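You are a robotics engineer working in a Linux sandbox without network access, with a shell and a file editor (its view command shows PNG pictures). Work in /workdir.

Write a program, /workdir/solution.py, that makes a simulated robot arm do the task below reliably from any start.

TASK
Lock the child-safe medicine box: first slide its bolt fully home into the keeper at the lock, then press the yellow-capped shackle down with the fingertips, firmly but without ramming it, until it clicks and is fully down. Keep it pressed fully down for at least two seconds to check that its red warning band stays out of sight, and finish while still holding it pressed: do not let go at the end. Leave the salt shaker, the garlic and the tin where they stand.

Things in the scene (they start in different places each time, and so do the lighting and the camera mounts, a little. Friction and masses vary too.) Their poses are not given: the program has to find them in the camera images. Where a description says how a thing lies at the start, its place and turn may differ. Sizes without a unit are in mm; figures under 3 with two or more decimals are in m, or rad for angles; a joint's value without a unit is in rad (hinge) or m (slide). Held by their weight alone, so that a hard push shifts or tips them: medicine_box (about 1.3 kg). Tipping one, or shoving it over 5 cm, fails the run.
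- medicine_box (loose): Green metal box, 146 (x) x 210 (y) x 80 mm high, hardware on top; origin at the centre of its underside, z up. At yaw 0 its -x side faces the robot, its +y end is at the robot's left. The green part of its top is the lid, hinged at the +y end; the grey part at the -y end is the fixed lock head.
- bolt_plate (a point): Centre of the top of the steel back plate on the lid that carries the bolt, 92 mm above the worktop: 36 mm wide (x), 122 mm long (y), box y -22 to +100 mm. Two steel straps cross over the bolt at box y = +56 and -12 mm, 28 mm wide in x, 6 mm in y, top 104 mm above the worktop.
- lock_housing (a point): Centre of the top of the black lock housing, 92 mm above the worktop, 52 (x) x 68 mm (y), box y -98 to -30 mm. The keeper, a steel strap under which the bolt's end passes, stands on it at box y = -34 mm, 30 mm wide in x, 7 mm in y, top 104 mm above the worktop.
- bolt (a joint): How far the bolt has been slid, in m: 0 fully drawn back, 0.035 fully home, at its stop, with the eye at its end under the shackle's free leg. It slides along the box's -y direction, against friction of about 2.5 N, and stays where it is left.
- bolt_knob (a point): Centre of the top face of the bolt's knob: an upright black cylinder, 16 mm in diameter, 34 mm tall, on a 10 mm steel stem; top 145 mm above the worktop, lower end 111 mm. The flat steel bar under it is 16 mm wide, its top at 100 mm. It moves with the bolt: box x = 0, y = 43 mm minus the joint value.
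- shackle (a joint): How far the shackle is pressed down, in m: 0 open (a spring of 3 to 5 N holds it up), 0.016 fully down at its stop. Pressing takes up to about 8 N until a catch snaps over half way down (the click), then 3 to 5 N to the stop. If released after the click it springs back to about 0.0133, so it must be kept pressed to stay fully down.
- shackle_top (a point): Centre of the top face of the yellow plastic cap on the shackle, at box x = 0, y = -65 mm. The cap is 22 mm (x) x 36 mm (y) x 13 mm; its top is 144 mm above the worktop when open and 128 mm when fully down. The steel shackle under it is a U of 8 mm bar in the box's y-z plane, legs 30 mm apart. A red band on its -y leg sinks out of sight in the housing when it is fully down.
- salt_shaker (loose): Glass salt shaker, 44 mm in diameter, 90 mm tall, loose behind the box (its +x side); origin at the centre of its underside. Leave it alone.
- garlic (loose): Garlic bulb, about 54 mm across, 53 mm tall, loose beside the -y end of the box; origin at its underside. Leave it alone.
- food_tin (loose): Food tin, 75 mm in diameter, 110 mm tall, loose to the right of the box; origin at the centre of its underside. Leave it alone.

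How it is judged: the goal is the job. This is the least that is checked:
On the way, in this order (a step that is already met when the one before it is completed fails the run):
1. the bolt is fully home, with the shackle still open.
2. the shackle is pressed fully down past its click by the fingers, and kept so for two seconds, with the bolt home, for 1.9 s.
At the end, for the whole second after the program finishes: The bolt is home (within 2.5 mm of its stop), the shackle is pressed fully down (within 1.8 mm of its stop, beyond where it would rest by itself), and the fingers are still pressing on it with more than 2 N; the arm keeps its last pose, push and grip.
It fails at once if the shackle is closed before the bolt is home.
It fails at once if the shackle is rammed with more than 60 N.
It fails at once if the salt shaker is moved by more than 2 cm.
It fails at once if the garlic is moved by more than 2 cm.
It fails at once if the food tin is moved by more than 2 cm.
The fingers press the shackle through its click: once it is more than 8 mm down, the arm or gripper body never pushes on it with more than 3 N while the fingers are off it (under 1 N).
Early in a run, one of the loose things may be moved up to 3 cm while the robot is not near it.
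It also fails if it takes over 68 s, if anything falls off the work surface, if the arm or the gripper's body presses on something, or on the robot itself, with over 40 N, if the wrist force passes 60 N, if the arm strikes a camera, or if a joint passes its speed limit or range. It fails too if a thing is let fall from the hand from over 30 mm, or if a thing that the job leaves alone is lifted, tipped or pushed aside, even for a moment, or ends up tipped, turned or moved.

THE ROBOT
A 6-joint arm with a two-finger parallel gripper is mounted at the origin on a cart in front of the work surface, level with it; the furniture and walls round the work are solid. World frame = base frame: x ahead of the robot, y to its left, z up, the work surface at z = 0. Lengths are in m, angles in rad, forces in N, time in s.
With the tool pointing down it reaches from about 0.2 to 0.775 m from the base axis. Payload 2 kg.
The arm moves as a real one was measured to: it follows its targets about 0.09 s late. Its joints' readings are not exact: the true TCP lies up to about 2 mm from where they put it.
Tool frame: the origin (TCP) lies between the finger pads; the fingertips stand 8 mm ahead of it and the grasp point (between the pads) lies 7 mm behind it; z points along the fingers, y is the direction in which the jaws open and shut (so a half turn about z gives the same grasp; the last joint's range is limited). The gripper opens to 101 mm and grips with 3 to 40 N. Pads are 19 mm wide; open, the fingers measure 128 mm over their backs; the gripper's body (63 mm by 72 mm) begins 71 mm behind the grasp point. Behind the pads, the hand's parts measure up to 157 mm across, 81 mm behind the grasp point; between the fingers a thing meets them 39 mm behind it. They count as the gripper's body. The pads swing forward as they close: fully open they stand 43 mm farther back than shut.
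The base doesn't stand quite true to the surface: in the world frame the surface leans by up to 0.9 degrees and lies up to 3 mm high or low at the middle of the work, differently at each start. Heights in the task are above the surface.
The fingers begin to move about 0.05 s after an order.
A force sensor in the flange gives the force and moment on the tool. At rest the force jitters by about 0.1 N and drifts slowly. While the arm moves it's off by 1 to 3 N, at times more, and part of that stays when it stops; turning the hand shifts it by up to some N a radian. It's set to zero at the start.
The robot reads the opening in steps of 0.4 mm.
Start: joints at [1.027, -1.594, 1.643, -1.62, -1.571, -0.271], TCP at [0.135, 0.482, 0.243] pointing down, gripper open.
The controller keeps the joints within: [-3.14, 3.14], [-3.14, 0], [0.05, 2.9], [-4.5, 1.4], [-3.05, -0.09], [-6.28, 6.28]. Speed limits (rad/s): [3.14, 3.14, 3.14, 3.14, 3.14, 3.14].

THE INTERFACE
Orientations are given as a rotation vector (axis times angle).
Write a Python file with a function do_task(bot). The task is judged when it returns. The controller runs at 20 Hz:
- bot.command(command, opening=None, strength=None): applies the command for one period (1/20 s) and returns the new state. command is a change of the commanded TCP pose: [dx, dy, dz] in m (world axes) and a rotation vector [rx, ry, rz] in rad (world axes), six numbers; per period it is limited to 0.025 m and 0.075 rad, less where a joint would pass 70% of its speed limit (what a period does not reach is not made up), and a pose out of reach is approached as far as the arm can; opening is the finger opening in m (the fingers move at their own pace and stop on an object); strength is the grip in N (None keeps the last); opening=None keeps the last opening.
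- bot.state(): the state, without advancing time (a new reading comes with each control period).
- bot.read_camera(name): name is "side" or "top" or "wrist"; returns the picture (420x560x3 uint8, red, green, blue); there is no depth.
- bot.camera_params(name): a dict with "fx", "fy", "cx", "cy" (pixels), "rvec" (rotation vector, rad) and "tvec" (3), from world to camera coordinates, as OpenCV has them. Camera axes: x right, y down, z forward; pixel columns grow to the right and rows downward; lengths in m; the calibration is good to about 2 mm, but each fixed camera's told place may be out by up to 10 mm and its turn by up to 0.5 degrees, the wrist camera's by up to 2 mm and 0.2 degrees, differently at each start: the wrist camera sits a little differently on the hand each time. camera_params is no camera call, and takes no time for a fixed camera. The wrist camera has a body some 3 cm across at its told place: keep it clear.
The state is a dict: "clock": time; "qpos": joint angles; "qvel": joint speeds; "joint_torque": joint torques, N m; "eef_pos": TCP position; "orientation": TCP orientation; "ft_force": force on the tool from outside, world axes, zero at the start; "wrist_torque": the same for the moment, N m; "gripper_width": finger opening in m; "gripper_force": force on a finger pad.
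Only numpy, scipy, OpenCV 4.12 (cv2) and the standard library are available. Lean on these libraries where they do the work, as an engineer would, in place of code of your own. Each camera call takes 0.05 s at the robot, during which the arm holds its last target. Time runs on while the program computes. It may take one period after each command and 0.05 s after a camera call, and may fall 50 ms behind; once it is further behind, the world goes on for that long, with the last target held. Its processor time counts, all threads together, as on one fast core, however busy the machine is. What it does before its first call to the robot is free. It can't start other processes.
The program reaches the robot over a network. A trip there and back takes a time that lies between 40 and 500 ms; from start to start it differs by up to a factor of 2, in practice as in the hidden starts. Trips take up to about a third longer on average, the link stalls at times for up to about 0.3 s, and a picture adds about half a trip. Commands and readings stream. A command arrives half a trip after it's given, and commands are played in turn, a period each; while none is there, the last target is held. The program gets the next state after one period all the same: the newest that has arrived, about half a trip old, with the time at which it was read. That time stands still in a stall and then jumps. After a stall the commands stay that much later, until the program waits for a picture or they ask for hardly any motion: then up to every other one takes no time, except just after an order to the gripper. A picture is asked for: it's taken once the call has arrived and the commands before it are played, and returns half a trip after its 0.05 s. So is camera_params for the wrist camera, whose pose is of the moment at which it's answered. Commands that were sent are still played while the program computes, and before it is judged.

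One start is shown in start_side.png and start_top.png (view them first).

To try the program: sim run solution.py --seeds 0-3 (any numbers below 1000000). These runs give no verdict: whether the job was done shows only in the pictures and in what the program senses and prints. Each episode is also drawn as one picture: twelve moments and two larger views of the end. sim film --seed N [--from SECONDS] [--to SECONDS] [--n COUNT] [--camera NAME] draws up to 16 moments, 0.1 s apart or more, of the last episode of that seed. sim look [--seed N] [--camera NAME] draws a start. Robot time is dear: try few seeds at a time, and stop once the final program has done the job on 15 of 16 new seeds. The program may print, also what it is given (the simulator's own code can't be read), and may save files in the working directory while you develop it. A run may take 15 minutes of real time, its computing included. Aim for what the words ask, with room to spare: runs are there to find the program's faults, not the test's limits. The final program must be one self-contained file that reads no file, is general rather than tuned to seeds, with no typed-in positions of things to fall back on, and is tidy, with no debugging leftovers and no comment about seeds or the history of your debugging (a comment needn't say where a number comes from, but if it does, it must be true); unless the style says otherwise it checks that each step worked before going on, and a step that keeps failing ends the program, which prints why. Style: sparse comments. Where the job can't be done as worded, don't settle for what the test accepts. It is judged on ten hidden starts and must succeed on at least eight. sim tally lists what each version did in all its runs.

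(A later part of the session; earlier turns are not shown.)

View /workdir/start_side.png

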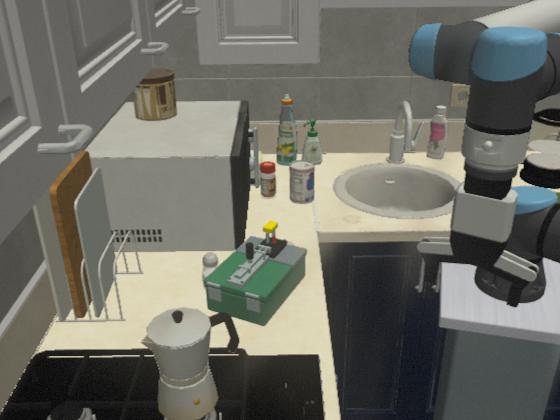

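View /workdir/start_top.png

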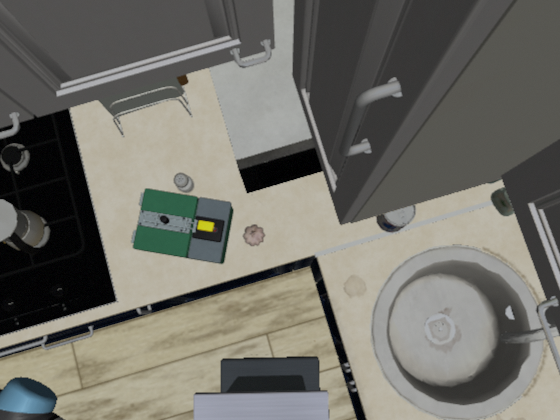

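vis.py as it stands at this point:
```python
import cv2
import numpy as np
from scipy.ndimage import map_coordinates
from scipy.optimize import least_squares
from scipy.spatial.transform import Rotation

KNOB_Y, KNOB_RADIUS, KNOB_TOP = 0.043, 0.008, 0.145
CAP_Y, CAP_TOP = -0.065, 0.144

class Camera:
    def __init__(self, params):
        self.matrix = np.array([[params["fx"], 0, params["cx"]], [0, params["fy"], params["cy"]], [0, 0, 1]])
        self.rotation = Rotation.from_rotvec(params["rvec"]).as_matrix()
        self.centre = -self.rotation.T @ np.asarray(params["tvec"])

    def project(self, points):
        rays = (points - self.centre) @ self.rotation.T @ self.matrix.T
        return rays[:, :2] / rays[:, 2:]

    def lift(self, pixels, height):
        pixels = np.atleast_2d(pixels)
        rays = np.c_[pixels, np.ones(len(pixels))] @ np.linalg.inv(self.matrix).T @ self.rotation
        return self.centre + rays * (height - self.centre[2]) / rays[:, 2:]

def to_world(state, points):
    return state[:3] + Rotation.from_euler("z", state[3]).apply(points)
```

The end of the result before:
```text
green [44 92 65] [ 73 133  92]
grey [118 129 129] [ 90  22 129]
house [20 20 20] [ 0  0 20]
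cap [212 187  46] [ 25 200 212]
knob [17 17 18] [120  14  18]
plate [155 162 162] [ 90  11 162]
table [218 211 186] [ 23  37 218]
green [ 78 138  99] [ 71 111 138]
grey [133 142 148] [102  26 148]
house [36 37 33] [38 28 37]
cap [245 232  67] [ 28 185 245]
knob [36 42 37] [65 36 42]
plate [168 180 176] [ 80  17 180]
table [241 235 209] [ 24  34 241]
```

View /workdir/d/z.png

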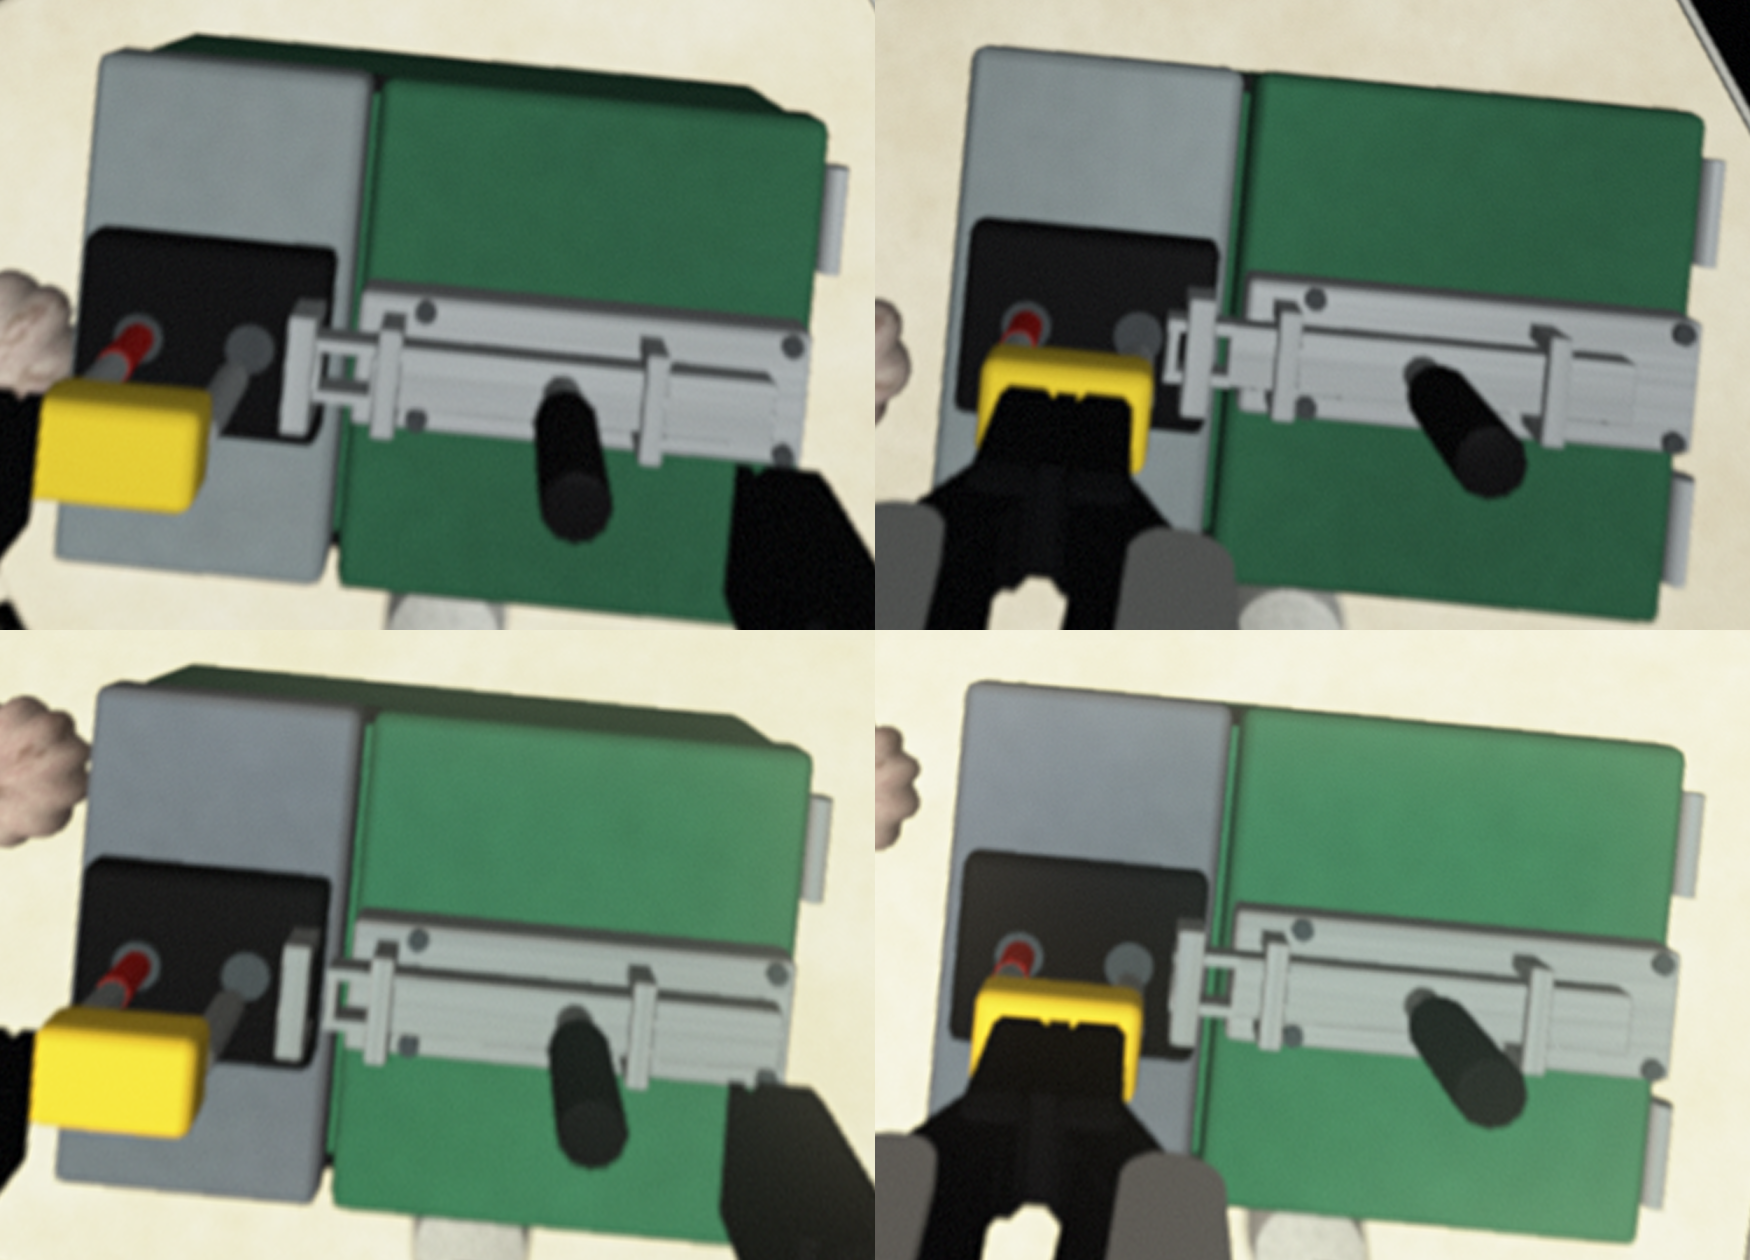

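```bash
cd /workdir; cat > vis.py <<'E'
from dataclasses import dataclass
from itertools import product

import cv2
import numpy as np
from scipy.ndimage import map_coordinates
from scipy.optimize import least_squares
from scipy.spatial.transform import Rotation

# Box frame, metres.
LID_TOP = 0.080
KNOB_Y, KNOB_RADIUS, KNOB_BOTTOM, KNOB_TOP = 0.043, 0.008, 0.111, 0.145
CAP_Y, CAP_TOP = -0.065, 0.144
BOLT_TRAVEL, SHACKLE_TRAVEL = 0.035, 0.016


class StepFailed(Exception):
    pass


@dataclass
class Box:
    origin: np.ndarray
    yaw: float
    bolt: float = 0.0

    @property
    def rotation(self):
        return Rotation.from_euler("z", self.yaw)

    def to_world(self, points):
        return self.origin + self.rotation.apply(points)


class Picture:
    def __init__(self, rgb, params):
        self.rgb = rgb
        self.hsv = cv2.cvtColor(rgb, cv2.COLOR_RGB2HSV)
        self.matrix = np.array([[params["fx"], 0, params["cx"]], [0, params["fy"], params["cy"]], [0, 0, 1]])
        self.rotation = Rotation.from_rotvec(params["rvec"]).as_matrix()
        self.centre = -self.rotation.T @ np.asarray(params["tvec"])

    def project(self, points):
        rays = (points - self.centre) @ self.rotation.T @ self.matrix.T
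        return rays[:, :2] / rays[:, 2:]

    def lift(self, mask, height):
        """World xy of a mask's pixels, taken to lie at the given height."""
        rows, cols = np.nonzero(mask)
        rays = np.c_[cols, rows, np.ones(len(rows))] @ np.linalg.inv(self.matrix).T @ self.rotation
        return (self.centre + rays * (height - self.centre[2]) / rays[:, 2:])[:, :2]


def sample(image, pixels):
    return map_coordinates(image, [pixels[..., 1], pixels[..., 0]], order=1, mode="nearest")


def blobs(mask, min_area):
    count, labels, stats, _ = cv2.connectedComponentsWithStats(mask)
    return [labels == i for i in range(1, count) if stats[i, cv2.CC_STAT_AREA] >= min_area]


def find_box(picture):
    """Rough pose from the yellow cap and the green lid beside it."""
    green = cv2.inRange(picture.hsv, (52, 60, 35), (90, 255, 255))
    green = picture.lift(cv2.morphologyEx(green, cv2.MORPH_OPEN, np.ones((3, 3))), LID_TOP)
    candidates = []
    for blob in blobs(cv2.inRange(picture.hsv, (15, 130, 90), (38, 255, 255)), 50):
        points = picture.lift(blob, CAP_TOP)
        short, long = sorted(cv2.minAreaRect(points.astype(np.float32))[1])
        if 0.014 < short < 0.038 and 0.026 < long < 0.052:
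            cap = points.mean(axis=0)
            candidates.append((cap, green[np.linalg.norm(green - cap, axis=1) < 0.2]))
    cap, lid = max(candidates, key=lambda c: len(c[1]), default=(None, []))
    if len(lid) < 1000:
        raise StepFailed("no yellow cap beside a green lid in the picture")
    dx, dy = lid.mean(axis=0) - cap
    yaw = np.arctan2(-dx, dy)
    edge = np.radians(cv2.minAreaRect(lid.astype(np.float32))[2])
    yaw += (edge - yaw + np.pi / 4) % (np.pi / 2) - np.pi / 4
    return Box(np.r_[cap - CAP_Y * np.array([-np.sin(yaw), np.cos(yaw)]), 0.0], yaw)


def block(half_x, y_range, z_range):
    return np.array(list(product((-half_x, half_x), y_range, z_range)))


def knob_rims():
    turn = np.linspace(0, 2 * np.pi, 16, endpoint=False)
    return np.array([(KNOB_RADIUS * np.cos(a), KNOB_Y + KNOB_RADIUS * np.sin(a), z)
                     for a in turn for z in (KNOB_BOTTOM, KNOB_TOP)])


# Corners, the colour channel in which the part stands out, and whether it slides. Earlier parts hide later ones.
PARTS = [
    (knob_rims(), "dark", True),
    (block(0.011, (-0.083, -0.047), (0.132, 0.143)), "yellow", False),
    (block(0.018, (-0.022, 0.100), (0.080, 0.092)), "not green", False),
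    (block(0.026, (-0.098, -0.030), (0.080, 0.091)), "dark", False),
    (block(0.073, (-0.105, 0.105), (0.072, 0.078)), "dark", False),
]


def place(box, points, slides):
    return box.to_world(points - np.outer(slides, (0, box.bolt, 0)))


def match_outlines(picture, channels, box, reach):
    """Pairs points on the parts' visible outlines with the strongest edge within `reach` pixels."""
    hidden = np.zeros(picture.rgb.shape[:2], np.uint8)
    offsets = np.arange(-reach, reach + 0.1, 0.25)
    matches = []
    for corners, channel, slides in PARTS:
        pixels = picture.project(place(box, corners, slides))
        hull = cv2.convexHull(pixels.astype(np.float32), returnPoints=False).ravel()
        points, normals = [], []
        for a, b in zip(hull, np.roll(hull, -1)):
            du, dv = pixels[b] - pixels[a]
            length = np.hypot(du, dv)
            count = round(length / (2 if slides else 4))
            points += [corners[a] + (corners[b] - corners[a]) * (i + 0.5) / count for i in range(count)]
            normals += [(dv / length, -du / length)] * count
        points, normals = np.array(points), np.array(normals)
        expected = picture.project(place(box, points, slides))
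        lines = expected[:, None] + offsets[:, None] * normals[:, None]
        step = sample(channels[channel], lines - normals[:, None]) - sample(channels[channel], lines + normals[:, None])
        best = step.argmax(axis=1)
        good = (step.max(axis=1) > 10) & (best > 0) & (best < len(offsets) - 1) & (sample(hidden, expected) == 0)
        edges = lines[np.arange(len(best)), best]
        matches.append((points[good], normals[good], edges[good], np.full(good.sum(), slides)))
        outline = np.round(pixels[hull]).astype(np.int32)
        cv2.fillConvexPoly(hidden, outline, 1)
        cv2.polylines(hidden, [outline], True, 1, 5)
    return [np.concatenate(column) for column in zip(*matches)]


def fit_box(picture, box):
    """Refines the box's pose and measures its bolt by fitting the parts' outlines to a wrist picture."""
    red, green, blue = cv2.split(picture.rgb.astype(np.float32))
    channels = {"dark": -green, "yellow": np.minimum(red, green) - blue, "not green": red - green}

    def measure_bolt(box):
        bolts = np.arange(-0.005, BOLT_TRAVEL + 0.006, 0.001)
        inside = block(0.003, (KNOB_Y - 0.005, KNOB_Y + 0.005), (0.120, 0.130, 0.140))
        pixels = np.array([picture.project(box.to_world(inside - (0, bolt, 0))) for bolt in bolts])
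        return bolts[sample(green, pixels).mean(axis=1).argmin()]

    def unpack(x):
        return Box(x[:3], x[3], x[4])

    def misses(x):
        return np.sum((picture.project(place(unpack(x), points, slides)) - edges) * normals, axis=1)

    for reach in (12, 7, 4, 3, 3):
        if reach > 3:
            box = Box(box.origin, box.yaw, measure_bolt(box))
        points, normals, edges, slides = match_outlines(picture, channels, box, reach)
        fit = least_squares(misses, np.r_[box.origin, box.yaw, box.bolt], loss="cauchy", f_scale=reach / 5,
                            x_scale=(1, 1, 1, 10, 1), ftol=1e-4, max_nfev=15)
        box = unpack(fit.x)
    close = np.abs(fit.fun) < 1.2
    fit_box.dbg=(edges,fit.fun,close,slides)
    return box
E
cat > v4.py <<'E'
import pickle,glob,cv2,numpy as np,time
from vis import *
np.set_printoptions(precision=4,suppress=True,linewidth=150)
out=[]
for k,f in enumerate(sorted(glob.glob('d/q_*'))):
    log,shots,c,yaw=pickle.load(open(f,'rb'))
    print('top',find_box(Picture(shots[0][2],shots[0][1])))
    for j in (1,2,3,7):
        n,p,im,s,P=shots[j]; pic=Picture(im,p)
        t=time.time()
        if j<3: b=find_box(pic); print(' coarse',b)
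        b=fit_box(pic,b); e,r,cl,sl=fit_box.dbg
        print(j,b,cl.sum(),len(cl),(cl&sl).sum(),np.median(abs(r)),time.time()-t)
        if j in(1,3,7):
            o=cv2.resize(im[...,::-1],None,fx=3,fy=3,interpolation=cv2.INTER_CUBIC)
            for cs,_,s_ in PARTS:
                h=cv2.convexHull(((pic.project(place(b,cs,s_))+.5)*3-.5).round().astype('i4')); cv2.polylines(o,[h],True,(255,0,255),1)
            for q,g in zip(e,cl): cv2.circle(o,tuple(((q+.5)*3-.5).round().astype(int)),2,(255,255,0) if g else (0,0,255),-1)
            x0={1:380,3:60,7:600}[j]
            out.append(o[240:900,x0:x0+1000])
cv2.imwrite('d/z.png',np.hstack([np.vstack(out[:3]),np.vstack(out[3:])]))
E
python3 v4.py
```

View /workdir/d/z.png

```text
top Box(origin=array([0.5547, 0.2045, 0.    ]), yaw=np.float64(-0.3443388726220298), bolt=0.0)
 coarse Box(origin=array([0.5459, 0.2038, 0.    ]), yaw=np.float64(-0.310703680686547), bolt=0.0)
1 Box(origin=array([0.5466, 0.204 , 0.0026]), yaw=np.float64(-0.3121968571927822), bolt=np.float64(0.010170275825487253)) 307 365 38 0.4927871213189573 0.22991561889648438
 coarse Box(origin=array([0.5458, 0.2057, 0.    ]), yaw=np.float64(-0.310357602902891), bolt=0.0)
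2 Box(origin=array([ 0.5494,  0.203 , -0.0013]), yaw=np.float64(-0.3090955055280701), bolt=np.float64(0.008488564227426937)) 266 304 48 0.4100950064926481 0.25553202629089355
3 Box(origin=array([0.5488, 0.2029, 0.0024]), yaw=np.float64(-0.31517312418604276), bolt=np.float64(0.009934843015852788)) 240 306 46 0.5249701065548522 0.21114778518676758
7 Box(origin=array([0.5451, 0.2053, 0.0035]), yaw=np.float64(-0.309357827477885), bolt=np.float64(0.02084735622612384)) 310 425 54 0.5228125527175358 0.24049162864685059
top Box(origin=array([0.5142, 0.1846, 0.    ]), yaw=np.float64(0.30431781986670053), bolt=0.0)
 coarse Box(origin=array([0.5179, 0.1742, 0.    ]), yaw=np.float64(0.33020051657944893), bolt=0.0)
1 Box(origin=array([ 0.5218,  0.1733, -0.0046]), yaw=np.float64(0.33294775296252754), bolt=np.float64(0.003630041504905222)) 250 303 45 0.502096031102263 0.22699546813964844
 coarse Box(origin=array([0.5163, 0.1741, 0.    ]), yaw=np.float64(0.3294447114620844), bolt=0.0)
2 Box(origin=array([ 0.5242,  0.1729, -0.0074]), yaw=np.float64(0.3332759490334449), bolt=np.float64(0.0011744084769378209)) 244 292 47 0.47782633860852364 0.2517104148864746
3 Box(origin=array([ 0.5234,  0.1733, -0.0033]), yaw=np.float64(0.33347401210620226), bolt=np.float64(0.003713204501217021)) 214 291 45 0.5253025393779258 0.224564790725708
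7 Box(origin=array([ 0.5186,  0.1728, -0.0017]), yaw=np.float64(0.3326518522553044), bolt=np.float64(0.016623614569701423)) 288 422 47 0.5526043505317583 0.2174997329711914
```

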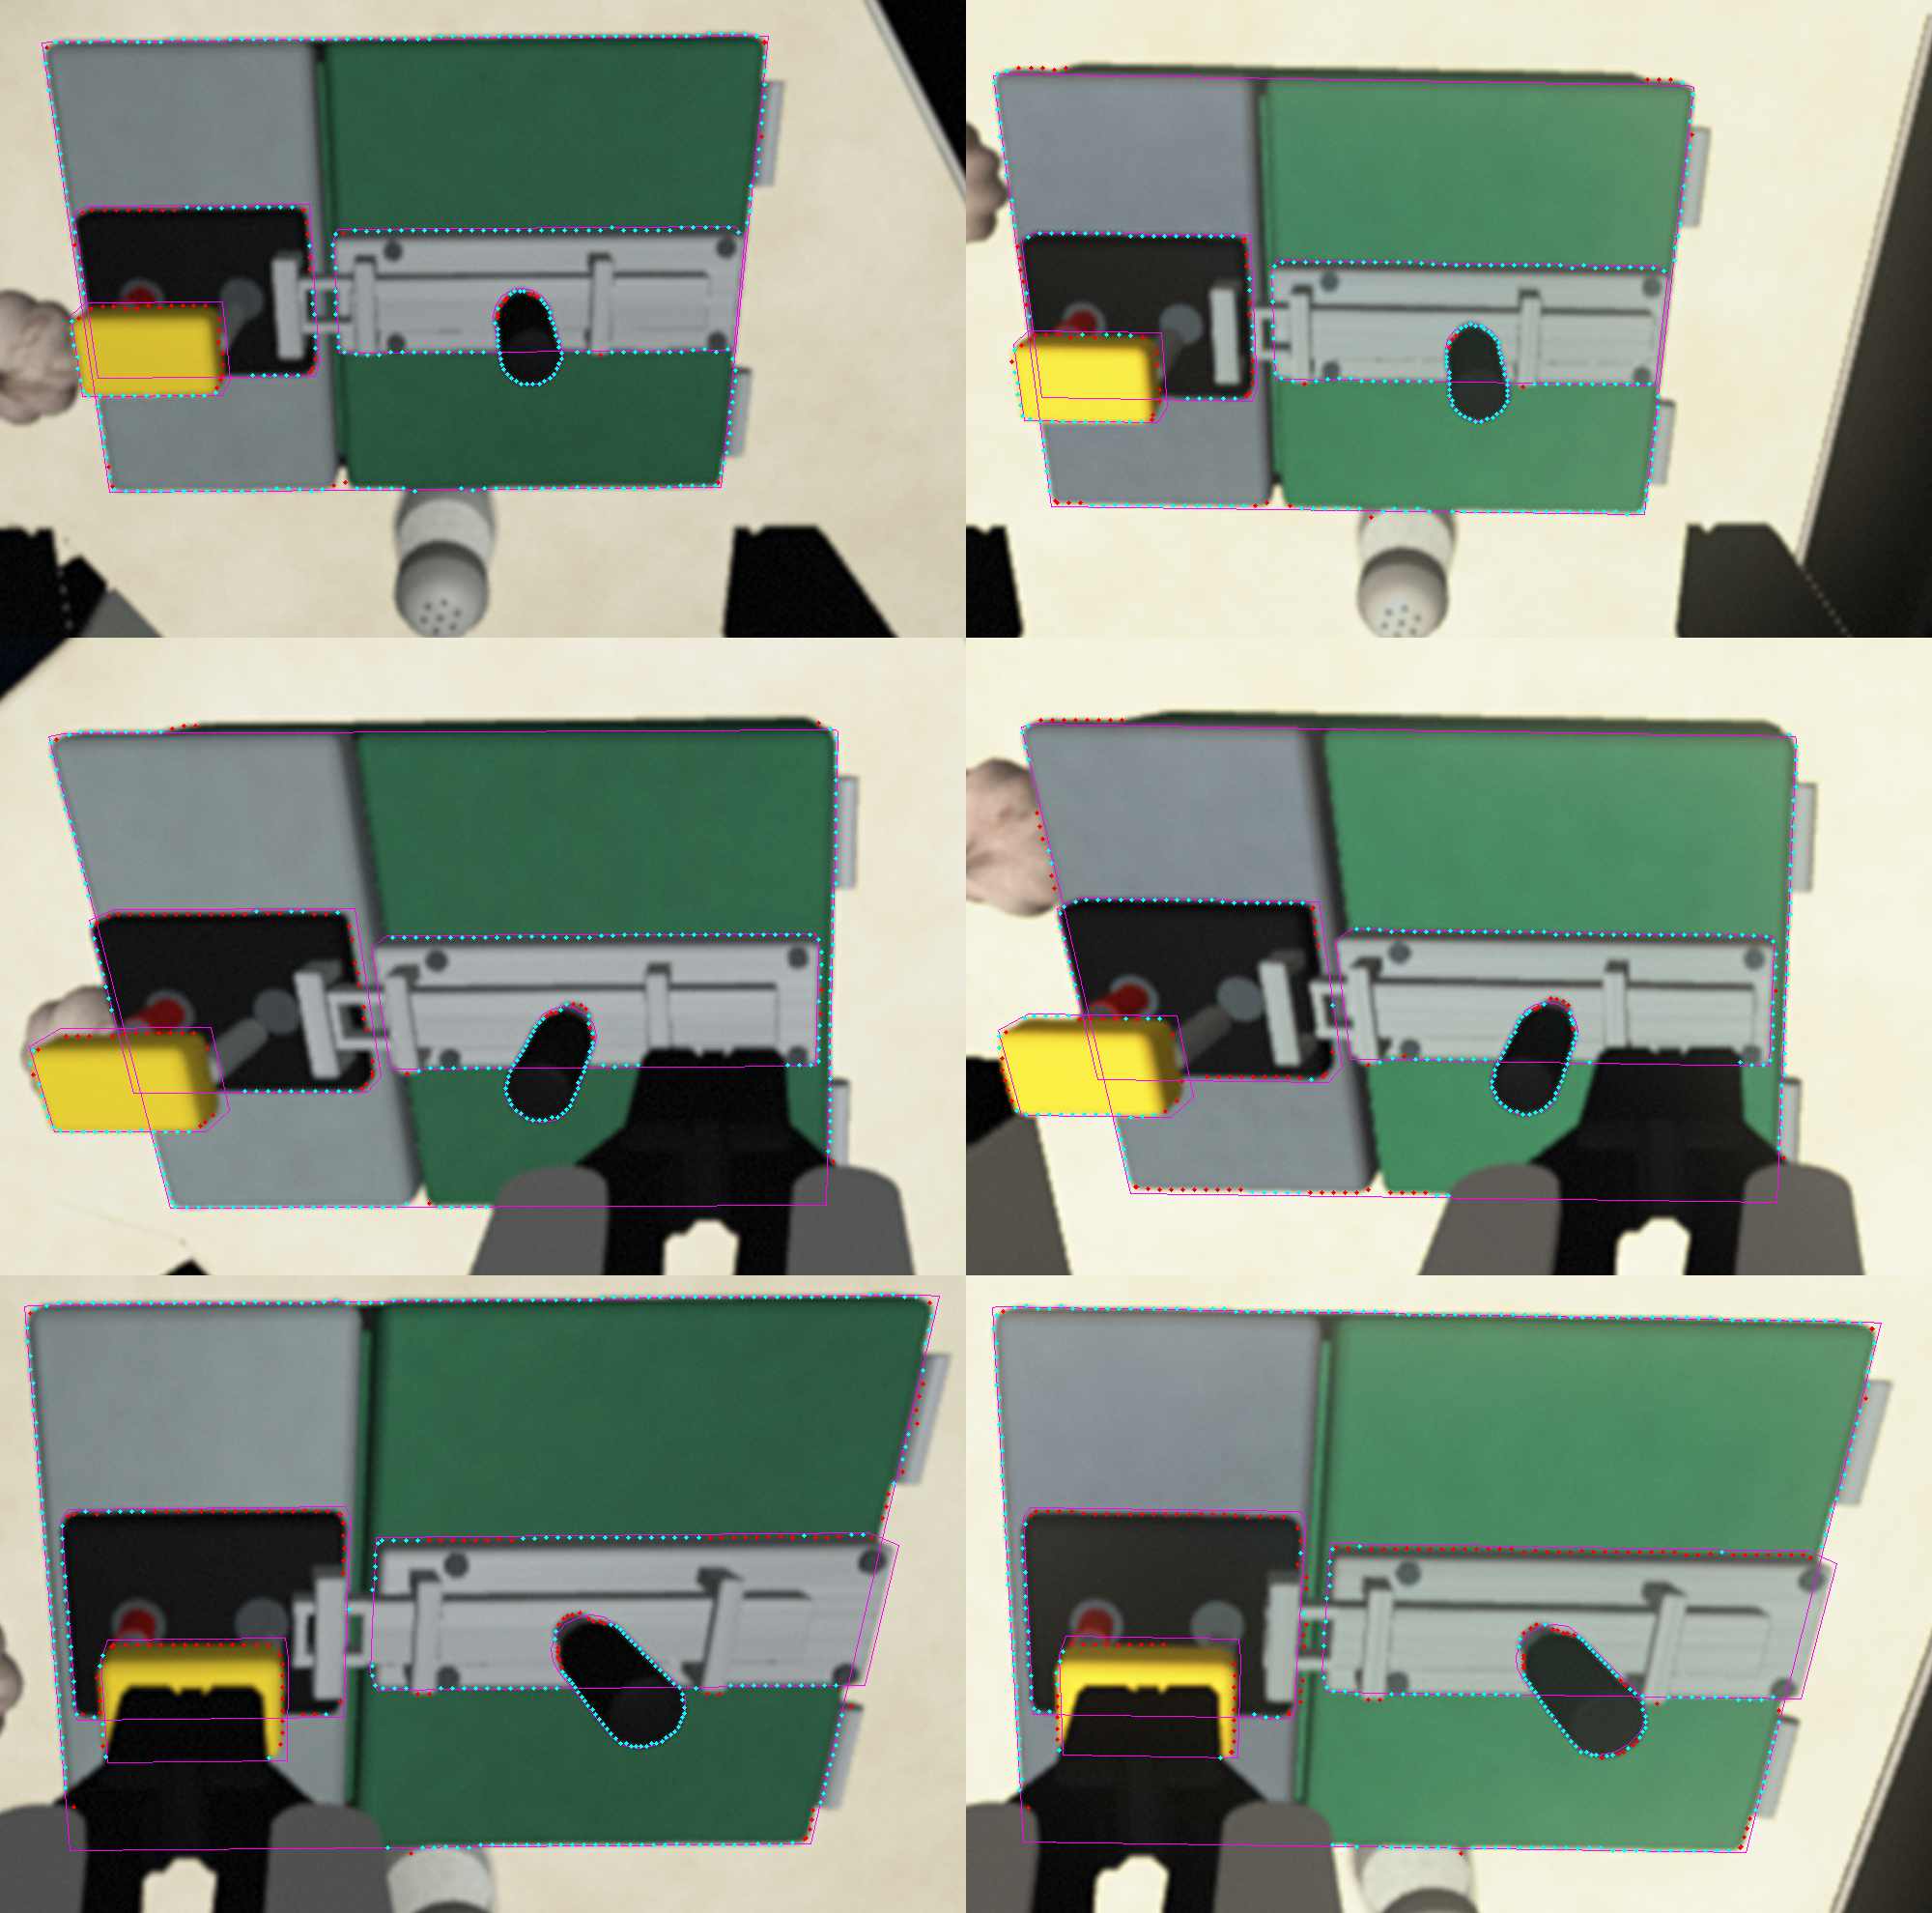

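```bash
cd /workdir; cat > v5.py <<'E'
import pickle,glob,cv2,numpy as np,time
from vis import *
np.set_printoptions(precision=2,suppress=True,linewidth=150)
log,shots,c,yaw=pickle.load(open(sorted(glob.glob('d/q_*'))[1],'rb'))
for j in (1,2,3):
    im=shots[j][2].astype('f4'); g=cv2.GaussianBlur(im[...,2],(0,0),.7)
    pts=[]
    for u in range(5,555,5):
        d=np.diff(g[5:110,u]); 
        i=np.argmax(d); 
        if 0<i<len(d)-1: pts.append((u,5.5+i+0.5*(d[i-1]-d[i+1])/(d[i-1]-2*d[i]+d[i+1])))
    pts=np.array(pts); 
    f=least_squares(lambda x:np.polyval(x,(pts[:,0]-280)/280)-pts[:,1],[0,20,50],loss='cauchy',f_scale=.3)
    print(f.x,(abs(f.fun)<.5).sum(),len(pts))
im=shots[1][2]
print(im[95:112,300].T); print(im[130,132:150].T); print(im[150:168,185].T)
E
python3 v5.py
```

```text
[-1.04 20.67 45.98] 67 109
[-1.47 20.15 69.02] 63 110
[-1.09 20.58 49.29] 68 109
[[239 239 239 239 238 239 239 239 218 138  68  60  69  75  81  82  85]
 [237 237 237 236 236 237 237 236 213 140  81  77  92 108 121 128 135]
 [212 211 210 210 210 210 208 204 177 111  61  57  69  78  89  94 100]]
[[126 167 203 231 240 245 240 189 134 128 130 130 132 130 130 131 128 129]
 [118 160 198 226 238 243 238 188 139 136 140 139 141 138 139 141 138 138]
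 [100 135 167 193 211 220 210 172 139 140 145 143 146 145 143 146 144 144]]
[[125 127 123 125 124 124 123 123 124 123 103  59  27  26  32  34  37  39]
 [135 135 134 133 134 133 132 134 135 133 111  63  26  25  33  35  36  37]
 [140 140 138 140 139 138 138 138 140 138 115  64  25  23  30  31  33  35]]
```

```bash
cd /workdir; cat > v6.py <<'E'
import pickle,glob,cv2,numpy as np,time
import vis
from vis import *
np.set_printoptions(precision=2,suppress=True,linewidth=150)
# per-side residuals (mm, + = real outline outside the model) after a joint fit with free radii
def parts(r):
    rk,rc,rp,rh,rb=r[:5]
    turn=np.linspace(0,2*np.pi,16,endpoint=False)
    kn=np.array([((.008-rk)*np.cos(a),KNOB_Y+(.008-rk)*np.sin(a),z) for a in turn for z in (.111+rk,.145-rk)])
    f=lambda hx,y,z,r,lo: block(hx-r,(y[0]+r,y[1]-r),(z[0]+lo*r,z[1]-r))
    return [kn,f(.011,(-.083,-.047),(.131,.144),rc,1),f(.018,(-.022,.1),(.08,.092),rp,1),f(.026,(-.098,-.03),(.08,.092),rh,1),f(.073,(-.105,.105),(.07,.08),rb,0)]
views=[]
for k,f in enumerate(sorted(glob.glob('d/q_*'))):
    log,shots,c,yaw=pickle.load(open(f,'rb'))
    for j in (1,2,3,7):
        n,p,im,s,P=shots[j]; pic=Picture(im,p)
        if j<3: b=find_box(pic)
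        b=fit_box(pic,b)
        red, green, blue = cv2.split(pic.rgb.astype(np.float32))
        ch = {"dark": -green, "yellow": np.minimum(red, green) - blue, "not green": red - green}
        pts,nr,ed,sl=match_outlines(pic,ch,b,4)
        pid=np.where(sl,0,np.where(pts[:,2]>.12,1,np.where((abs(pts[:,0])<.0181)&(pts[:,1]>-.023)&(pts[:,2]>.079),2,np.where(pts[:,2]>.079,3,4))))
        views.append((pic,b,nr,ed,pid))
def res(x,split=False):
    out=[]; r=x[:5]; ps=parts(r)
    for i,(pic,b,nr,ed,pid) in enumerate(views):
        y=x[11+5*i:16+5*i]; bb=Box(y[:3],y[3],y[4]); o=np.zeros(len(pid))
        c=pic.matrix[:2,2]; e=c+(ed-c)*(1-x[10]*np.sum((ed-c)**2,1)/343**2)[:,None]
        for k in range(5):
            w=place(bb,ps[k],k==0); px=pic.project(w); dep=((w-pic.centre)@pic.rotation.T)[:,2]
            m=pid==k
            o[m]=(nr[m]@px.T+(r[k]+x[5+k])*343/dep).max(1)-np.sum(nr[m]*e[m],1)
        out.append(o)
    return out if split else np.concatenate(out)
x0=np.r_[[.001,.003,.001,.003,.003],np.zeros(6),np.concatenate([np.r_[b.origin,b.yaw,b.bolt] for _,b,*_ in views])]
for name,fixed in (('radii',[5,6,7,8,9,10]),('radii+k',[5,6,7,8,9]),('all',[9]),('all2',[])):
    free=np.setdiff1d(np.arange(len(x0)),fixed)
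    def g(z):
        x=x0.copy(); x[free]=z; return res(x)
    f=least_squares(g,x0[free],loss='cauchy',f_scale=.4,x_scale='jac',max_nfev=40); x=x0.copy(); x[free]=f.x
    print(name,f.cost,np.median(abs(f.fun)),x[:11]*1e3); print(x[11:].reshape(-1,5)*1e3)
E
python3 v6.py
```

```text
radii 202.3470088359123 0.31952234003853164 [2.27 3.59 2.26 3.79 6.07 0.   0.   0.   0.   0.   0.  ]
[[ 546.13  204.14    5.46 -313.58   10.31]
 [ 546.57  204.82    4.84 -308.93   10.01]
 [ 548.21  203.13    4.93 -311.3     9.66]
 [ 544.6   205.23    6.09 -309.74   20.95]
 [ 520.31  173.04    0.02  332.92    4.18]
 [ 520.7   173.25   -1.12  333.81    3.4 ]
 [ 522.08  173.08   -0.09  333.48    3.45]
 [ 518.13  172.51    1.72  332.64   16.94]]
radii+k 194.22221638469154 0.3257235342948661 [ 2.21  3.75  2.34  4.24  6.5   0.    0.    0.    0.    0.   17.81]
[[ 546.32  204.04    4.99 -310.72   10.23]
 [ 546.69  204.86    4.59 -312.33   10.11]
 [ 548.75  203.01    3.59 -310.3     9.97]
 [ 544.96  204.87    4.85 -311.1    20.43]
 [ 520.43  173.17   -0.36  332.26    4.23]
 [ 520.24  173.48   -0.54  332.48    3.91]
 [ 522.56  173.37   -1.52  333.18    3.77]
 [ 518.52  172.4     0.85  332.66   16.57]]
all 179.6425134796945 0.2947443167232393 [ 1.01  2.02  2.65  3.89  6.44 -0.36 -0.68  0.07 -0.11  0.   12.48]
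[[ 546.25  204.15    5.32 -310.78   10.34]
 [ 546.56  204.99    4.86 -312.25   10.22]
 [ 548.58  203.04    3.93 -310.32    9.88]
 [ 544.87  205.01    5.11 -311.21   20.62]
 [ 520.33  173.15   -0.16  332.14    4.25]
 [ 519.92  173.55   -0.05  332.76    4.21]
 [ 522.41  173.28   -1.13  332.95    3.66]
 [ 518.38  172.39    1.12  332.63   16.85]]
all2 176.06566648496695 0.27895897909590417 [ 1.21  2.24  3.33  3.49  5.7  -0.37 -0.66  0.16 -0.38 -0.54 11.87]
[[ 545.87  204.64    6.88 -310.9    10.8 ]
 [ 546.47  205.11    5.14 -313.91   10.32]
 [ 548.42  203.52    4.65 -310.11   10.14]
 [ 544.58  204.97    5.79 -312.98   20.71]
 [ 520.06  173.22    0.53  331.1     4.43]
 [ 519.56  173.63    0.57  331.53    4.47]
 [ 522.18  173.48   -0.73  331.05    3.88]
 [ 518.12  172.15    1.92  331.64   17.  ]]
```

```bash
cd /workdir; cat > v7.py <<'E'
import pickle,glob,cv2,numpy as np,time
from vis import *
np.set_printoptions(precision=4,suppress=True,linewidth=150)
for k,f in enumerate(sorted(glob.glob('d/q_*'))):
    log,shots,c,yaw=pickle.load(open(f,'rb'))
    for j in (1,2,3,4,7):
        n,p,im,s,P=shots[j]; pic=Picture(im,p)
        if j<3: b=find_box(pic)
        b=fit_box(pic,b)
        Rt=Rotation.from_rotvec(s['orientation'])
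        o=[]
        for sc in ((-.013,-.002,.093),(-.013,.094,.093)):
            u,v=pic.project(b.to_world([sc]))[0].round().astype(int)
            m=np.zeros(im.shape[:2],'u1'); g=cv2.GaussianBlur(im[...,0],(0,0),1.5); w=g[v-3:v+4,u-6:u+7]; a,bb=np.unravel_index(w.argmin(),w.shape); m[v-3+a,u-6+bb]=1
            o.append(pic.lift(m,.093+(0.005,0)[k])[0])
        print(j,Rt.inv().apply(pic.centre-s['eef_pos']),(Rt.inv()*Rotation.from_matrix(pic.rotation.T)).as_rotvec(),s['eef_pos'],o)
E
python3 v7.py
```

```text
1 [ 0.0829  0.0086 -0.1645] [-0.2956 -0.2959  1.5511] [0.5437 0.2082 0.22  ] [array([0.5309, 0.2048]), array([0.5601, 0.2982])]
2 [ 0.0829  0.0086 -0.1645] [-0.2955 -0.2958  1.5511] [0.5106 0.2121 0.17  ] [array([0.5305, 0.2054]), array([0.5607, 0.2989])]
3 [ 0.0829  0.0086 -0.1645] [-0.2955 -0.2958  1.5511] [0.5561 0.2789 0.19  ] [array([0.5329, 0.2042]), array([0.5622, 0.2978])]
4 [ 0.0829  0.0086 -0.1645] [-0.2955 -0.2958  1.5511] [0.5561 0.2789 0.122 ] [array([0.5328, 0.2049]), array([0.5629, 0.2979])]
7 [ 0.0829  0.0086 -0.1645] [-0.2955 -0.2958  1.5511] [0.526  0.1422 0.16  ] [array([0.529 , 0.2052]), array([0.5591, 0.2981])]
1 [ 0.0829  0.0086 -0.1645] [-0.2955 -0.2958  1.5512] [0.502  0.1803 0.22  ] [array([0.5072, 0.1637]), array([0.4753, 0.2567])]
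2 [ 0.0829  0.0086 -0.1645] [-0.2955 -0.2959  1.5511] [0.4845 0.1595 0.17  ] [array([0.5071, 0.165 ]), array([0.4753, 0.2573])]
3 [ 0.0829  0.0086 -0.1645] [-0.2955 -0.2958  1.5511] [0.4808 0.2402 0.19  ] [array([0.5088, 0.1649]), array([0.4771, 0.2568])]
4 [ 0.0829  0.0086 -0.1645] [-0.2955 -0.2958  1.5511] [0.4808 0.2402 0.122 ] [array([0.5089, 0.1652]), array([0.477 , 0.2567])]
7 [ 0.0829  0.0086 -0.1645] [-0.2955 -0.2958  1.5511] [0.5387 0.1127 0.16  ] [array([0.5061, 0.1632]), array([0.474 , 0.2556])]
```

```bash
cd /workdir; cat > solution.py <<'E'
"""Locks the medicine box: pushes the bolt home with the shut fingers, then presses the shackle down and holds it."""
from dataclasses import dataclass, replace
from itertools import product

import cv2
import numpy as np
from scipy.ndimage import map_coordinates
from scipy.optimize import least_squares
from scipy.spatial.transform import Rotation

# The box, in its own frame.
LID_TOP, HOUSING_TOP = 0.080, 0.092
KNOB_Y, KNOB_RADIUS, KNOB_BOTTOM, KNOB_TOP = 0.043, 0.008, 0.111, 0.145
CAP_Y, CAP_TOP, RED_LEG_Y = -0.065, 0.144, -0.080
BOLT_TRAVEL, SHACKLE_TRAVEL = 0.035, 0.016

# The robot.
PERIOD = 0.05
TIP_AHEAD, FINGER_THICKNESS = 0.008, 0.0135
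# In the box frame: pointing down, jaws along the bolt, camera on the robot's side.
HAND = Rotation.from_euler("y", np.pi)
DOWN = np.array([0.0, 0.0, -1.0])

# TCP heights above the worktop.
SURVEY_HEIGHT, LOOK_HEIGHT, CLEAR_HEIGHT, PUSH_HEIGHT = 0.23, 0.20, 0.17, 0.126

BOLT_TOLERANCE = 0.0013
BOLT_STOP_FORCE, SHACKLE_STOP_FORCE, HOLD_FORCE = 5.5, 13.0, 17.0
HOLD_TIME = 3.0
TRIES = 3


class StepFailed(Exception):
    pass


@dataclass
class Box:
    origin: np.ndarray
    yaw: float
    bolt: float = 0.0

    @property
    def rotation(self):
        return Rotation.from_euler("z", self.yaw)

    def to_world(self, points):
        return self.origin + self.rotation.apply(points)


class Picture:
    def __init__(self, rgb, params):
        self.rgb = rgb
        self.hsv = cv2.cvtColor(rgb, cv2.COLOR_RGB2HSV)
        self.matrix = np.array([[params["fx"], 0, params["cx"]], [0, params["fy"], params["cy"]], [0, 0, 1]])
        self.rotation = Rotation.from_rotvec(params["rvec"]).as_matrix()
        self.centre = -self.rotation.T @ np.asarray(params["tvec"])

    def project(self, points):
        rays = (points - self.centre) @ self.rotation.T @ self.matrix.T
        return rays[:, :2] / rays[:, 2:]

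    def pixels_per_metre(self, points):
        return self.matrix[0, 0] / ((points - self.centre) @ self.rotation[2])

    def lift(self, mask, height):
        """World xy of a mask's pixels, taken to lie at the given height."""
        rows, cols = np.nonzero(mask)
        rays = np.c_[cols, rows, np.ones(len(rows))] @ np.linalg.inv(self.matrix).T @ self.rotation
        return (self.centre + rays * (height - self.centre[2]) / rays[:, 2:])[:, :2]


@dataclass
class Part:
    """A convex part of the box: the hull of `core`, grown by `rounding`."""
    core: np.ndarray
    rounding: float
    contrast: str
    slides: bool = False


def block(half_x, ys, zs):
    return np.array(list(product((-half_x, half_x), ys, zs)))


def rounded_block(half_x, ys, zs, rounding, contrast):
    inward = np.array([rounding, -rounding])
    return Part(block(half_x - rounding, ys + inward, zs + inward), rounding, contrast)


def knob_part(rounding):
    radius = KNOB_RADIUS - rounding
    rims = [(radius * np.cos(a), KNOB_Y + radius * np.sin(a), z)
            for a in np.arange(16) * np.pi / 8 for z in (KNOB_BOTTOM + rounding, KNOB_TOP - rounding)]
    return Part(np.array(rims), rounding, "dark", slides=True)


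# Earlier parts hide later ones.
PARTS = [
    knob_part(0.002),
    rounded_block(0.011, (-0.083, -0.047), (0.131, CAP_TOP), 0.0036, "yellow"),
    rounded_block(0.018, (-0.022, 0.100), (LID_TOP, HOUSING_TOP), 0.0023, "not green"),
    rounded_block(0.026, (-0.098, -0.030), (LID_TOP, HOUSING_TOP), 0.004, "dark"),
    rounded_block(0.073, (-0.105, 0.105), (0.064, LID_TOP), 0.006, "dark"),
]


def sample(image, pixels):
    return map_coordinates(image, [pixels[..., 1], pixels[..., 0]], order=1, mode="nearest")


def find_box(picture):
    """Rough pose from the yellow cap and the green lid beside it."""
    green = cv2.inRange(picture.hsv, (52, 60, 35), (90, 255, 255))
    green = picture.lift(cv2.morphologyEx(green, cv2.MORPH_OPEN, np.ones((3, 3))), LID_TOP)
    _, labels, stats, _ = cv2.connectedComponentsWithStats(cv2.inRange(picture.hsv, (15, 130, 90), (38, 255, 255)))
    candidates = []
    for label in 1 + np.flatnonzero(stats[1:, cv2.CC_STAT_AREA] >= 50):
        points = picture.lift(labels == label, CAP_TOP)
        width, length = sorted(cv2.minAreaRect(points.astype(np.float32))[1])
        if 0.014 < width < 0.038 and 0.026 < length < 0.052:
            cap = points.mean(axis=0)
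            candidates.append((cap, green[np.linalg.norm(green - cap, axis=1) < 0.2]))
    cap, lid = max(candidates, key=lambda candidate: len(candidate[1]), default=(None, []))
    if len(lid) < 1000:
        raise StepFailed("no yellow cap beside a green lid in the picture")
    dx, dy = lid.mean(axis=0) - cap
    yaw = np.arctan2(-dx, dy)
    edge = np.radians(cv2.minAreaRect(lid.astype(np.float32))[2])
    yaw += (edge - yaw + np.pi / 4) % (np.pi / 2) - np.pi / 4
    return Box(np.r_[cap - CAP_Y * np.array([-np.sin(yaw), np.cos(yaw)]), 0.0], yaw)


def find_bolt(picture, box):
    """Rough bolt travel: the one that puts the knob on the darkest pixels."""
    travels = np.arange(-0.005, BOLT_TRAVEL + 0.006, 0.001)
    inside = block(0.003, (KNOB_Y - 0.005, KNOB_Y + 0.005), (0.120, 0.130, 0.140))
    pixels = np.array([picture.project(box.to_world(inside - (0, travel, 0))) for travel in travels])
    return travels[sample(picture.rgb[..., 1], pixels).mean(axis=1).argmin()]


def place(box, points, slides):
    return box.to_world(points - np.outer(slides, (0, box.bolt, 0)))


def match_outlines(picture, contrasts, box, reach):
    """Pairs points on the parts' visible outlines with the strongest edge within `reach` pixels."""
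    hidden = np.zeros(picture.rgb.shape[:2], np.uint8)
    offsets = np.arange(-reach, reach + 0.1, 0.25)
    matches = []
    for part in PARTS:
        corners = picture.project(place(box, part.core, part.slides))
        hull = cv2.convexHull(corners.astype(np.float32), returnPoints=False).ravel()
        points, normals = [], []
        for a, b in zip(hull, np.roll(hull, -1)):
            du, dv = corners[b] - corners[a]
            length = np.hypot(du, dv)
            count = round(length / (1.5 if part.slides else 4))
            points += [part.core[a] + (part.core[b] - part.core[a]) * (i + 0.5) / count for i in range(count)]
            normals += [(dv / length, -du / length)] * count
        points, normals = np.array(points), np.array(normals)
        world = place(box, points, part.slides)
        growth = normals * part.rounding * picture.pixels_per_metre(world)[:, None]
        outline = picture.project(world) + growth
        lines = outline[:, None] + offsets[:, None] * normals[:, None]
        image = contrasts[part.contrast]
        steps = sample(image, lines - normals[:, None]) - sample(image, lines + normals[:, None])
        best = steps.argmax(axis=1)
        good = (steps.max(axis=1) > 10) & (np.abs(offsets[best]) < reach) & (sample(hidden, outline) == 0)
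        targets = lines[np.arange(len(best)), best] - growth
        matches.append((points[good], normals[good], targets[good], np.full(good.sum(), part.slides)))
        cv2.fillConvexPoly(hidden, np.round(outline + 2 * normals).astype(np.int32), 1)
    return [np.concatenate(column) for column in zip(*matches)]


def fit_box(picture, box):
    """Refines the box's pose and measures its bolt by fitting the parts' outlines to a wrist picture."""
    red, green, blue = cv2.split(picture.rgb.astype(np.float32))
    contrasts = {"dark": -green, "yellow": np.minimum(red, green) - blue, "not green": red - green}

    def misses(x, points, normals, targets, slides):
        return np.sum((picture.project(place(Box(x[:3], *x[3:]), points, slides)) - targets) * normals, axis=1)

    for reach in (12, 7, 4, 3, 3):
        if reach > 3:
            box = replace(box, bolt=find_bolt(picture, box))
        matches = match_outlines(picture, contrasts, box, reach)
        if len(matches[0]) < 100:
            raise StepFailed("the box's outlines are not in the wrist picture")
        fit = least_squares(misses, np.r_[box.origin, box.yaw, box.bolt], args=matches, loss="cauchy",
                            f_scale=reach / 5, x_scale=(1, 1, 1, 10, 1), ftol=1e-4, max_nfev=15)
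        box = Box(fit.x[:3], *fit.x[3:])
    close, on_knob = np.abs(fit.fun) < 1.2, matches[3]
    print("  fit", box, close.sum(), len(close), (close & on_knob).sum(), on_knob.sum())  # DEV
    if close.sum() < 180 or (close & on_knob).sum() < 25:
        raise StepFailed("the box's outlines do not match the wrist picture")
    return box


def red_pixels(picture, box):
    """Counts red pixels where the shackle's banded leg enters the housing."""
    corners = block(0.008, (RED_LEG_Y - 0.009, RED_LEG_Y + 0.009), (HOUSING_TOP, HOUSING_TOP + 0.016))
    region = np.zeros(picture.rgb.shape[:2], np.uint8)
    cv2.fillConvexPoly(region, cv2.convexHull(np.round(picture.project(box.to_world(corners))).astype(np.int32)), 1)
    red, green, blue = picture.rgb[region > 0].astype(float).T
    return int(np.sum(red > 1.5 * np.maximum(green, blue) + 10))


class Arm:
    """Keeps track of the commanded pose, and of the force since the last tare."""

    def __init__(self, bot):
        self.bot = bot
        self.state = bot.state()
        self.target = np.array(self.state["eef_pos"])
        self.orientation = Rotation.from_rotvec(self.state["orientation"])
        self.zero = np.zeros(3)

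    @property
    def position(self):
        return np.array(self.state["eef_pos"])

    def resistance(self, direction):
        return (self.zero - self.state["ft_force"]) @ direction

    def step(self, shift=(0, 0, 0), turn=(0, 0, 0), **gripper):
        self.state = self.bot.command(np.r_[shift, turn], **gripper)
        self.target = self.target + shift
        self.orientation = Rotation.from_rotvec(turn) * self.orientation

    def wait(self, seconds):
        for _ in range(round(seconds / PERIOD)):
            self.step()

    def rest(self):
        """Waits until the arm has played every command and stands still; returns the mean force reading."""
        self.wait(0.2)
        self.bot.camera_params("wrist")  # Answered only once the earlier commands are played.
        readings = []
        for _ in range(4):
            self.step()
            readings.append(self.state["ft_force"])
        return np.mean(readings, axis=0)

    def tare(self):
        self.zero = self.rest()

    def steady_resistance(self, direction):
        return (self.zero - self.rest()) @ direction

    def move(self, position, yaw=None, speed=0.15):
        """A smooth straight move through free space; `yaw` lines the hand up with a box at that yaw."""
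        shift = position - self.target
        turn = np.zeros(3)
        if yaw is not None:
            turn = (Rotation.from_euler("z", yaw) * HAND * self.orientation.inv()).as_rotvec()
        duration = np.pi / 2 * max(np.linalg.norm(shift) / speed, np.linalg.norm(turn) / 0.9, 0.25)
        for share in np.diff(-np.cos(np.linspace(0, np.pi, int(duration / PERIOD) + 2))) / 2:
            self.step(share * shift, share * turn)

    def advance(self, direction, goal, speed, force):
        """Moves along `direction` until level with `goal`; stops early, returning True, on meeting `force`."""
        clock, resisted = None, 0
        while (remaining := (goal - self.target) @ direction) > 1e-6:
            fresh = self.state["clock"] != clock
            clock = self.state["clock"]
            if fresh:
                resisted = resisted + 1 if self.resistance(direction) > force else 0
            if resisted >= 3:
                return True
            blind = not fresh or resisted
            self.step(direction * (0.0 if blind else min(speed * PERIOD, remaining)))
        return False

    def look(self, camera="wrist"):
        self.wait(0.3 if camera == "wrist" else 0)
        picture = Picture(self.bot.read_camera(camera), self.bot.camera_params(camera))
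        self.state = self.bot.state()
        return picture

    def shut_fingers(self):
        self.step(opening=0.0, strength=40.0)


def retry(action):
    for attempt in range(1, TRIES + 1):
        try:
            return action()
        except StepFailed as failure:
            if attempt == TRIES:
                raise
            print(f"Trying again: {failure}")


def survey(arm):
    """Finds the box from the top camera, then measures it from above the knob."""
    box = retry(lambda: find_box(arm.look("top")))
    arm.move(box.to_world((0, 0, SURVEY_HEIGHT)), box.yaw, speed=0.35)

    def measure():
        picture = arm.look()
        return fit_box(picture, find_box(picture))

    box = retry(measure)
    arm.move(box.to_world((0.005, KNOB_Y - BOLT_TRAVEL / 2, LOOK_HEIGHT)), box.yaw)
    return retry(measure)


def push_knob(arm, box):
    """Pushes the knob to its stop with the back of a finger, and rises clear of it."""
    along = box.rotation.apply((0, -1, 0))
    touching = KNOB_Y + KNOB_RADIUS + FINGER_THICKNESS
    start, home = touching - box.bolt + 0.010, touching - BOLT_TRAVEL
    arm.move(box.to_world((0, start, CLEAR_HEIGHT)), box.yaw)
    arm.tare()
    if arm.state["gripper_width"] > 0.002:
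        arm.wait(0.5)
    arm.advance(DOWN, box.to_world((0, start, PUSH_HEIGHT)), 0.04, 8.0)
    arm.tare()
    arm.advance(along, box.to_world((0, home + 0.005, PUSH_HEIGHT)), 0.012, 9.0)
    print("  slid", arm.steady_resistance(along))  # DEV
    arm.advance(along, box.to_world((0, home - 0.003, PUSH_HEIGHT)), 0.0015, 9.0)
    print("  stop", arm.steady_resistance(along))  # DEV
    arm.move(arm.target - 0.006 * along, speed=0.03)
    arm.move(arm.target - (CLEAR_HEIGHT - PUSH_HEIGHT) * DOWN)


def do_task(bot):
    arm = Arm(bot)
    box = survey(arm)
    arm.shut_fingers()
    push_knob(arm, box)
    arm.move(box.to_world((0, CAP_Y, CLEAR_HEIGHT)))
    picture = arm.look()
    box = fit_box(picture, box)
    print(red_pixels(picture, box))
    touch = CAP_TOP + TIP_AHEAD
    arm.move(box.to_world((0, CAP_Y, touch + 0.006)))
    arm.tare()
    arm.advance(DOWN, box.to_world((0, CAP_Y, touch - 0.010)), 0.005, 13)
    for d in (0.012, 0.013, 0.014, 0.015, 0.016, 0.017, 0.018, 0.019, 0.02):
        arm.advance(DOWN, box.to_world((0, CAP_Y, touch - d)), 0.002, 20)
        r = red_pixels(arm.look(), box)
        f = arm.resistance(DOWN)
        print(d, f, r, arm.position[2] - arm.target[2])
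        if f > 16:
            break
    arm.wait(2.5)
    print(arm.resistance(DOWN))
E
cat > wrap.txt <<'E'


_do = do_task
def do_task(bot):
    import pickle, time
    np.set_printoptions(precision=4, suppress=True, linewidth=170)
    log, shots = [], []
    class B:
        tgt = np.array(bot.state()["eef_pos"])
        def state(s): return bot.state()
        def command(s, c, **k):
            st = bot.command(c, **k); s.tgt = s.tgt + c[:3]; log.append((s.tgt, st)); return st
        def read_camera(s, n):
            im = bot.read_camera(n); shots.append([n, None, im, bot.state(), s.tgt]); return im
        def camera_params(s, n):
            p = bot.camera_params(n)
            if shots and shots[-1][1] is None: shots[-1][1] = p
            return p
    try:
        _do(B())
    finally:
        f = "d/r_%d.pkl" % (time.time() * 1000); print(f)
        pickle.dump((log, shots), open(f, "wb"))
E
cat solution.py wrap.txt > dev.py; sim run dev.py --seeds 2-3
```

```text
seed 2: ran (39.23 s, 0.11 s of it while the program computed)
  peaks (forces smoothed over 0.04 s; joint_speed as a share of its limit): {'wrist_N': 22.4, 'joint_speed': 0.47}
  printed:
      fit Box(origin=array([0.5402, 0.194 , 0.0022]), yaw=np.float64(-0.41562370973657997), bolt=np.float64(0.008478703303021346)) 311 332 46 46
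      fit Box(origin=array([0.5407, 0.194 , 0.0027]), yaw=np.float64(-0.4154971254170566), bolt=np.float64(0.008446650334895327)) 346 362 50 50
      slid 2.317426102812077
      stop 7.807773937094656
      fit Box(origin=array([0.5387, 0.1951, 0.0027]), yaw=np.float64(-0.4151236097477333), bolt=np.float64(0.03700289346310832)) 324 369 56 63
    79
    0.012 0.2597249344136232 31 7.960344791113627e-07
    0.013 0.527908617811994 28 4.6362618345674456e-05
    0.014 2.5652256680982544 27 0.00017373186830438314
    0.015 4.625858202047416 23 0.0002888503667460296
    0.016 4.581260698745312 11 0.00028777171467631035
    0.017 4.463104700017362 0 0.0003014251367418064
    0.018 10.018500221037591 0 0.0006411550206842087
    0.019 21.210692243103786 0 0.0013578561930922273
    21.377577121046485
    d/r_1799218170287.pkl
seed 3: ran (43.74 s, 0.12 s of it while the program computed)
  peaks (forces smoothed over 0.04 s; joint_speed as a share of its limit): {'wrist_N': 21.0, 'joint_speed': 0.4}
  printed:
      fit Box(origin=array([ 0.5066,  0.2032, -0.0007]), yaw=np.float64(0.4950475970572696), bolt=np.float64(0.0010360478674970414)) 278 324 36 48
      fit Box(origin=array([ 0.5077,  0.2033, -0.0012]), yaw=np.float64(0.49671192003791453), bolt=np.float64(0.0009712476596120687)) 317 361 37 50
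      slid 2.9034282469545247
      stop 11.19013817542062
      fit Box(origin=array([ 0.5054,  0.2026, -0.0003]), yaw=np.float64(0.494254156998107), bolt=np.float64(0.035083824024604415)) 314 372 41 61
    75
    0.012 1.8558990910574051 39 0.0001552431011756228
    0.013 0.3662240446519521 26 9.409759453682387e-06
    0.014 1.84369896964966 28 0.00016460323588027292
    0.015 4.329711729338424 19 0.00034550999894603085
    0.016 4.110608960335397 10 0.0003325812915394022
    0.017 4.443009292047855 0 0.0003416320306567078
    0.018 10.216096729406232 0 0.0007455688483143375
    0.019 20.79943928081256 0 0.0014574288108986089
    20.901543308323138
    d/r_1799218176816.pkl
seed 2 drawn, picture: /workdir/pics/film_6_2.png
seed 3 drawn, picture: /workdir/pics/film_6_3.png
2 run
```

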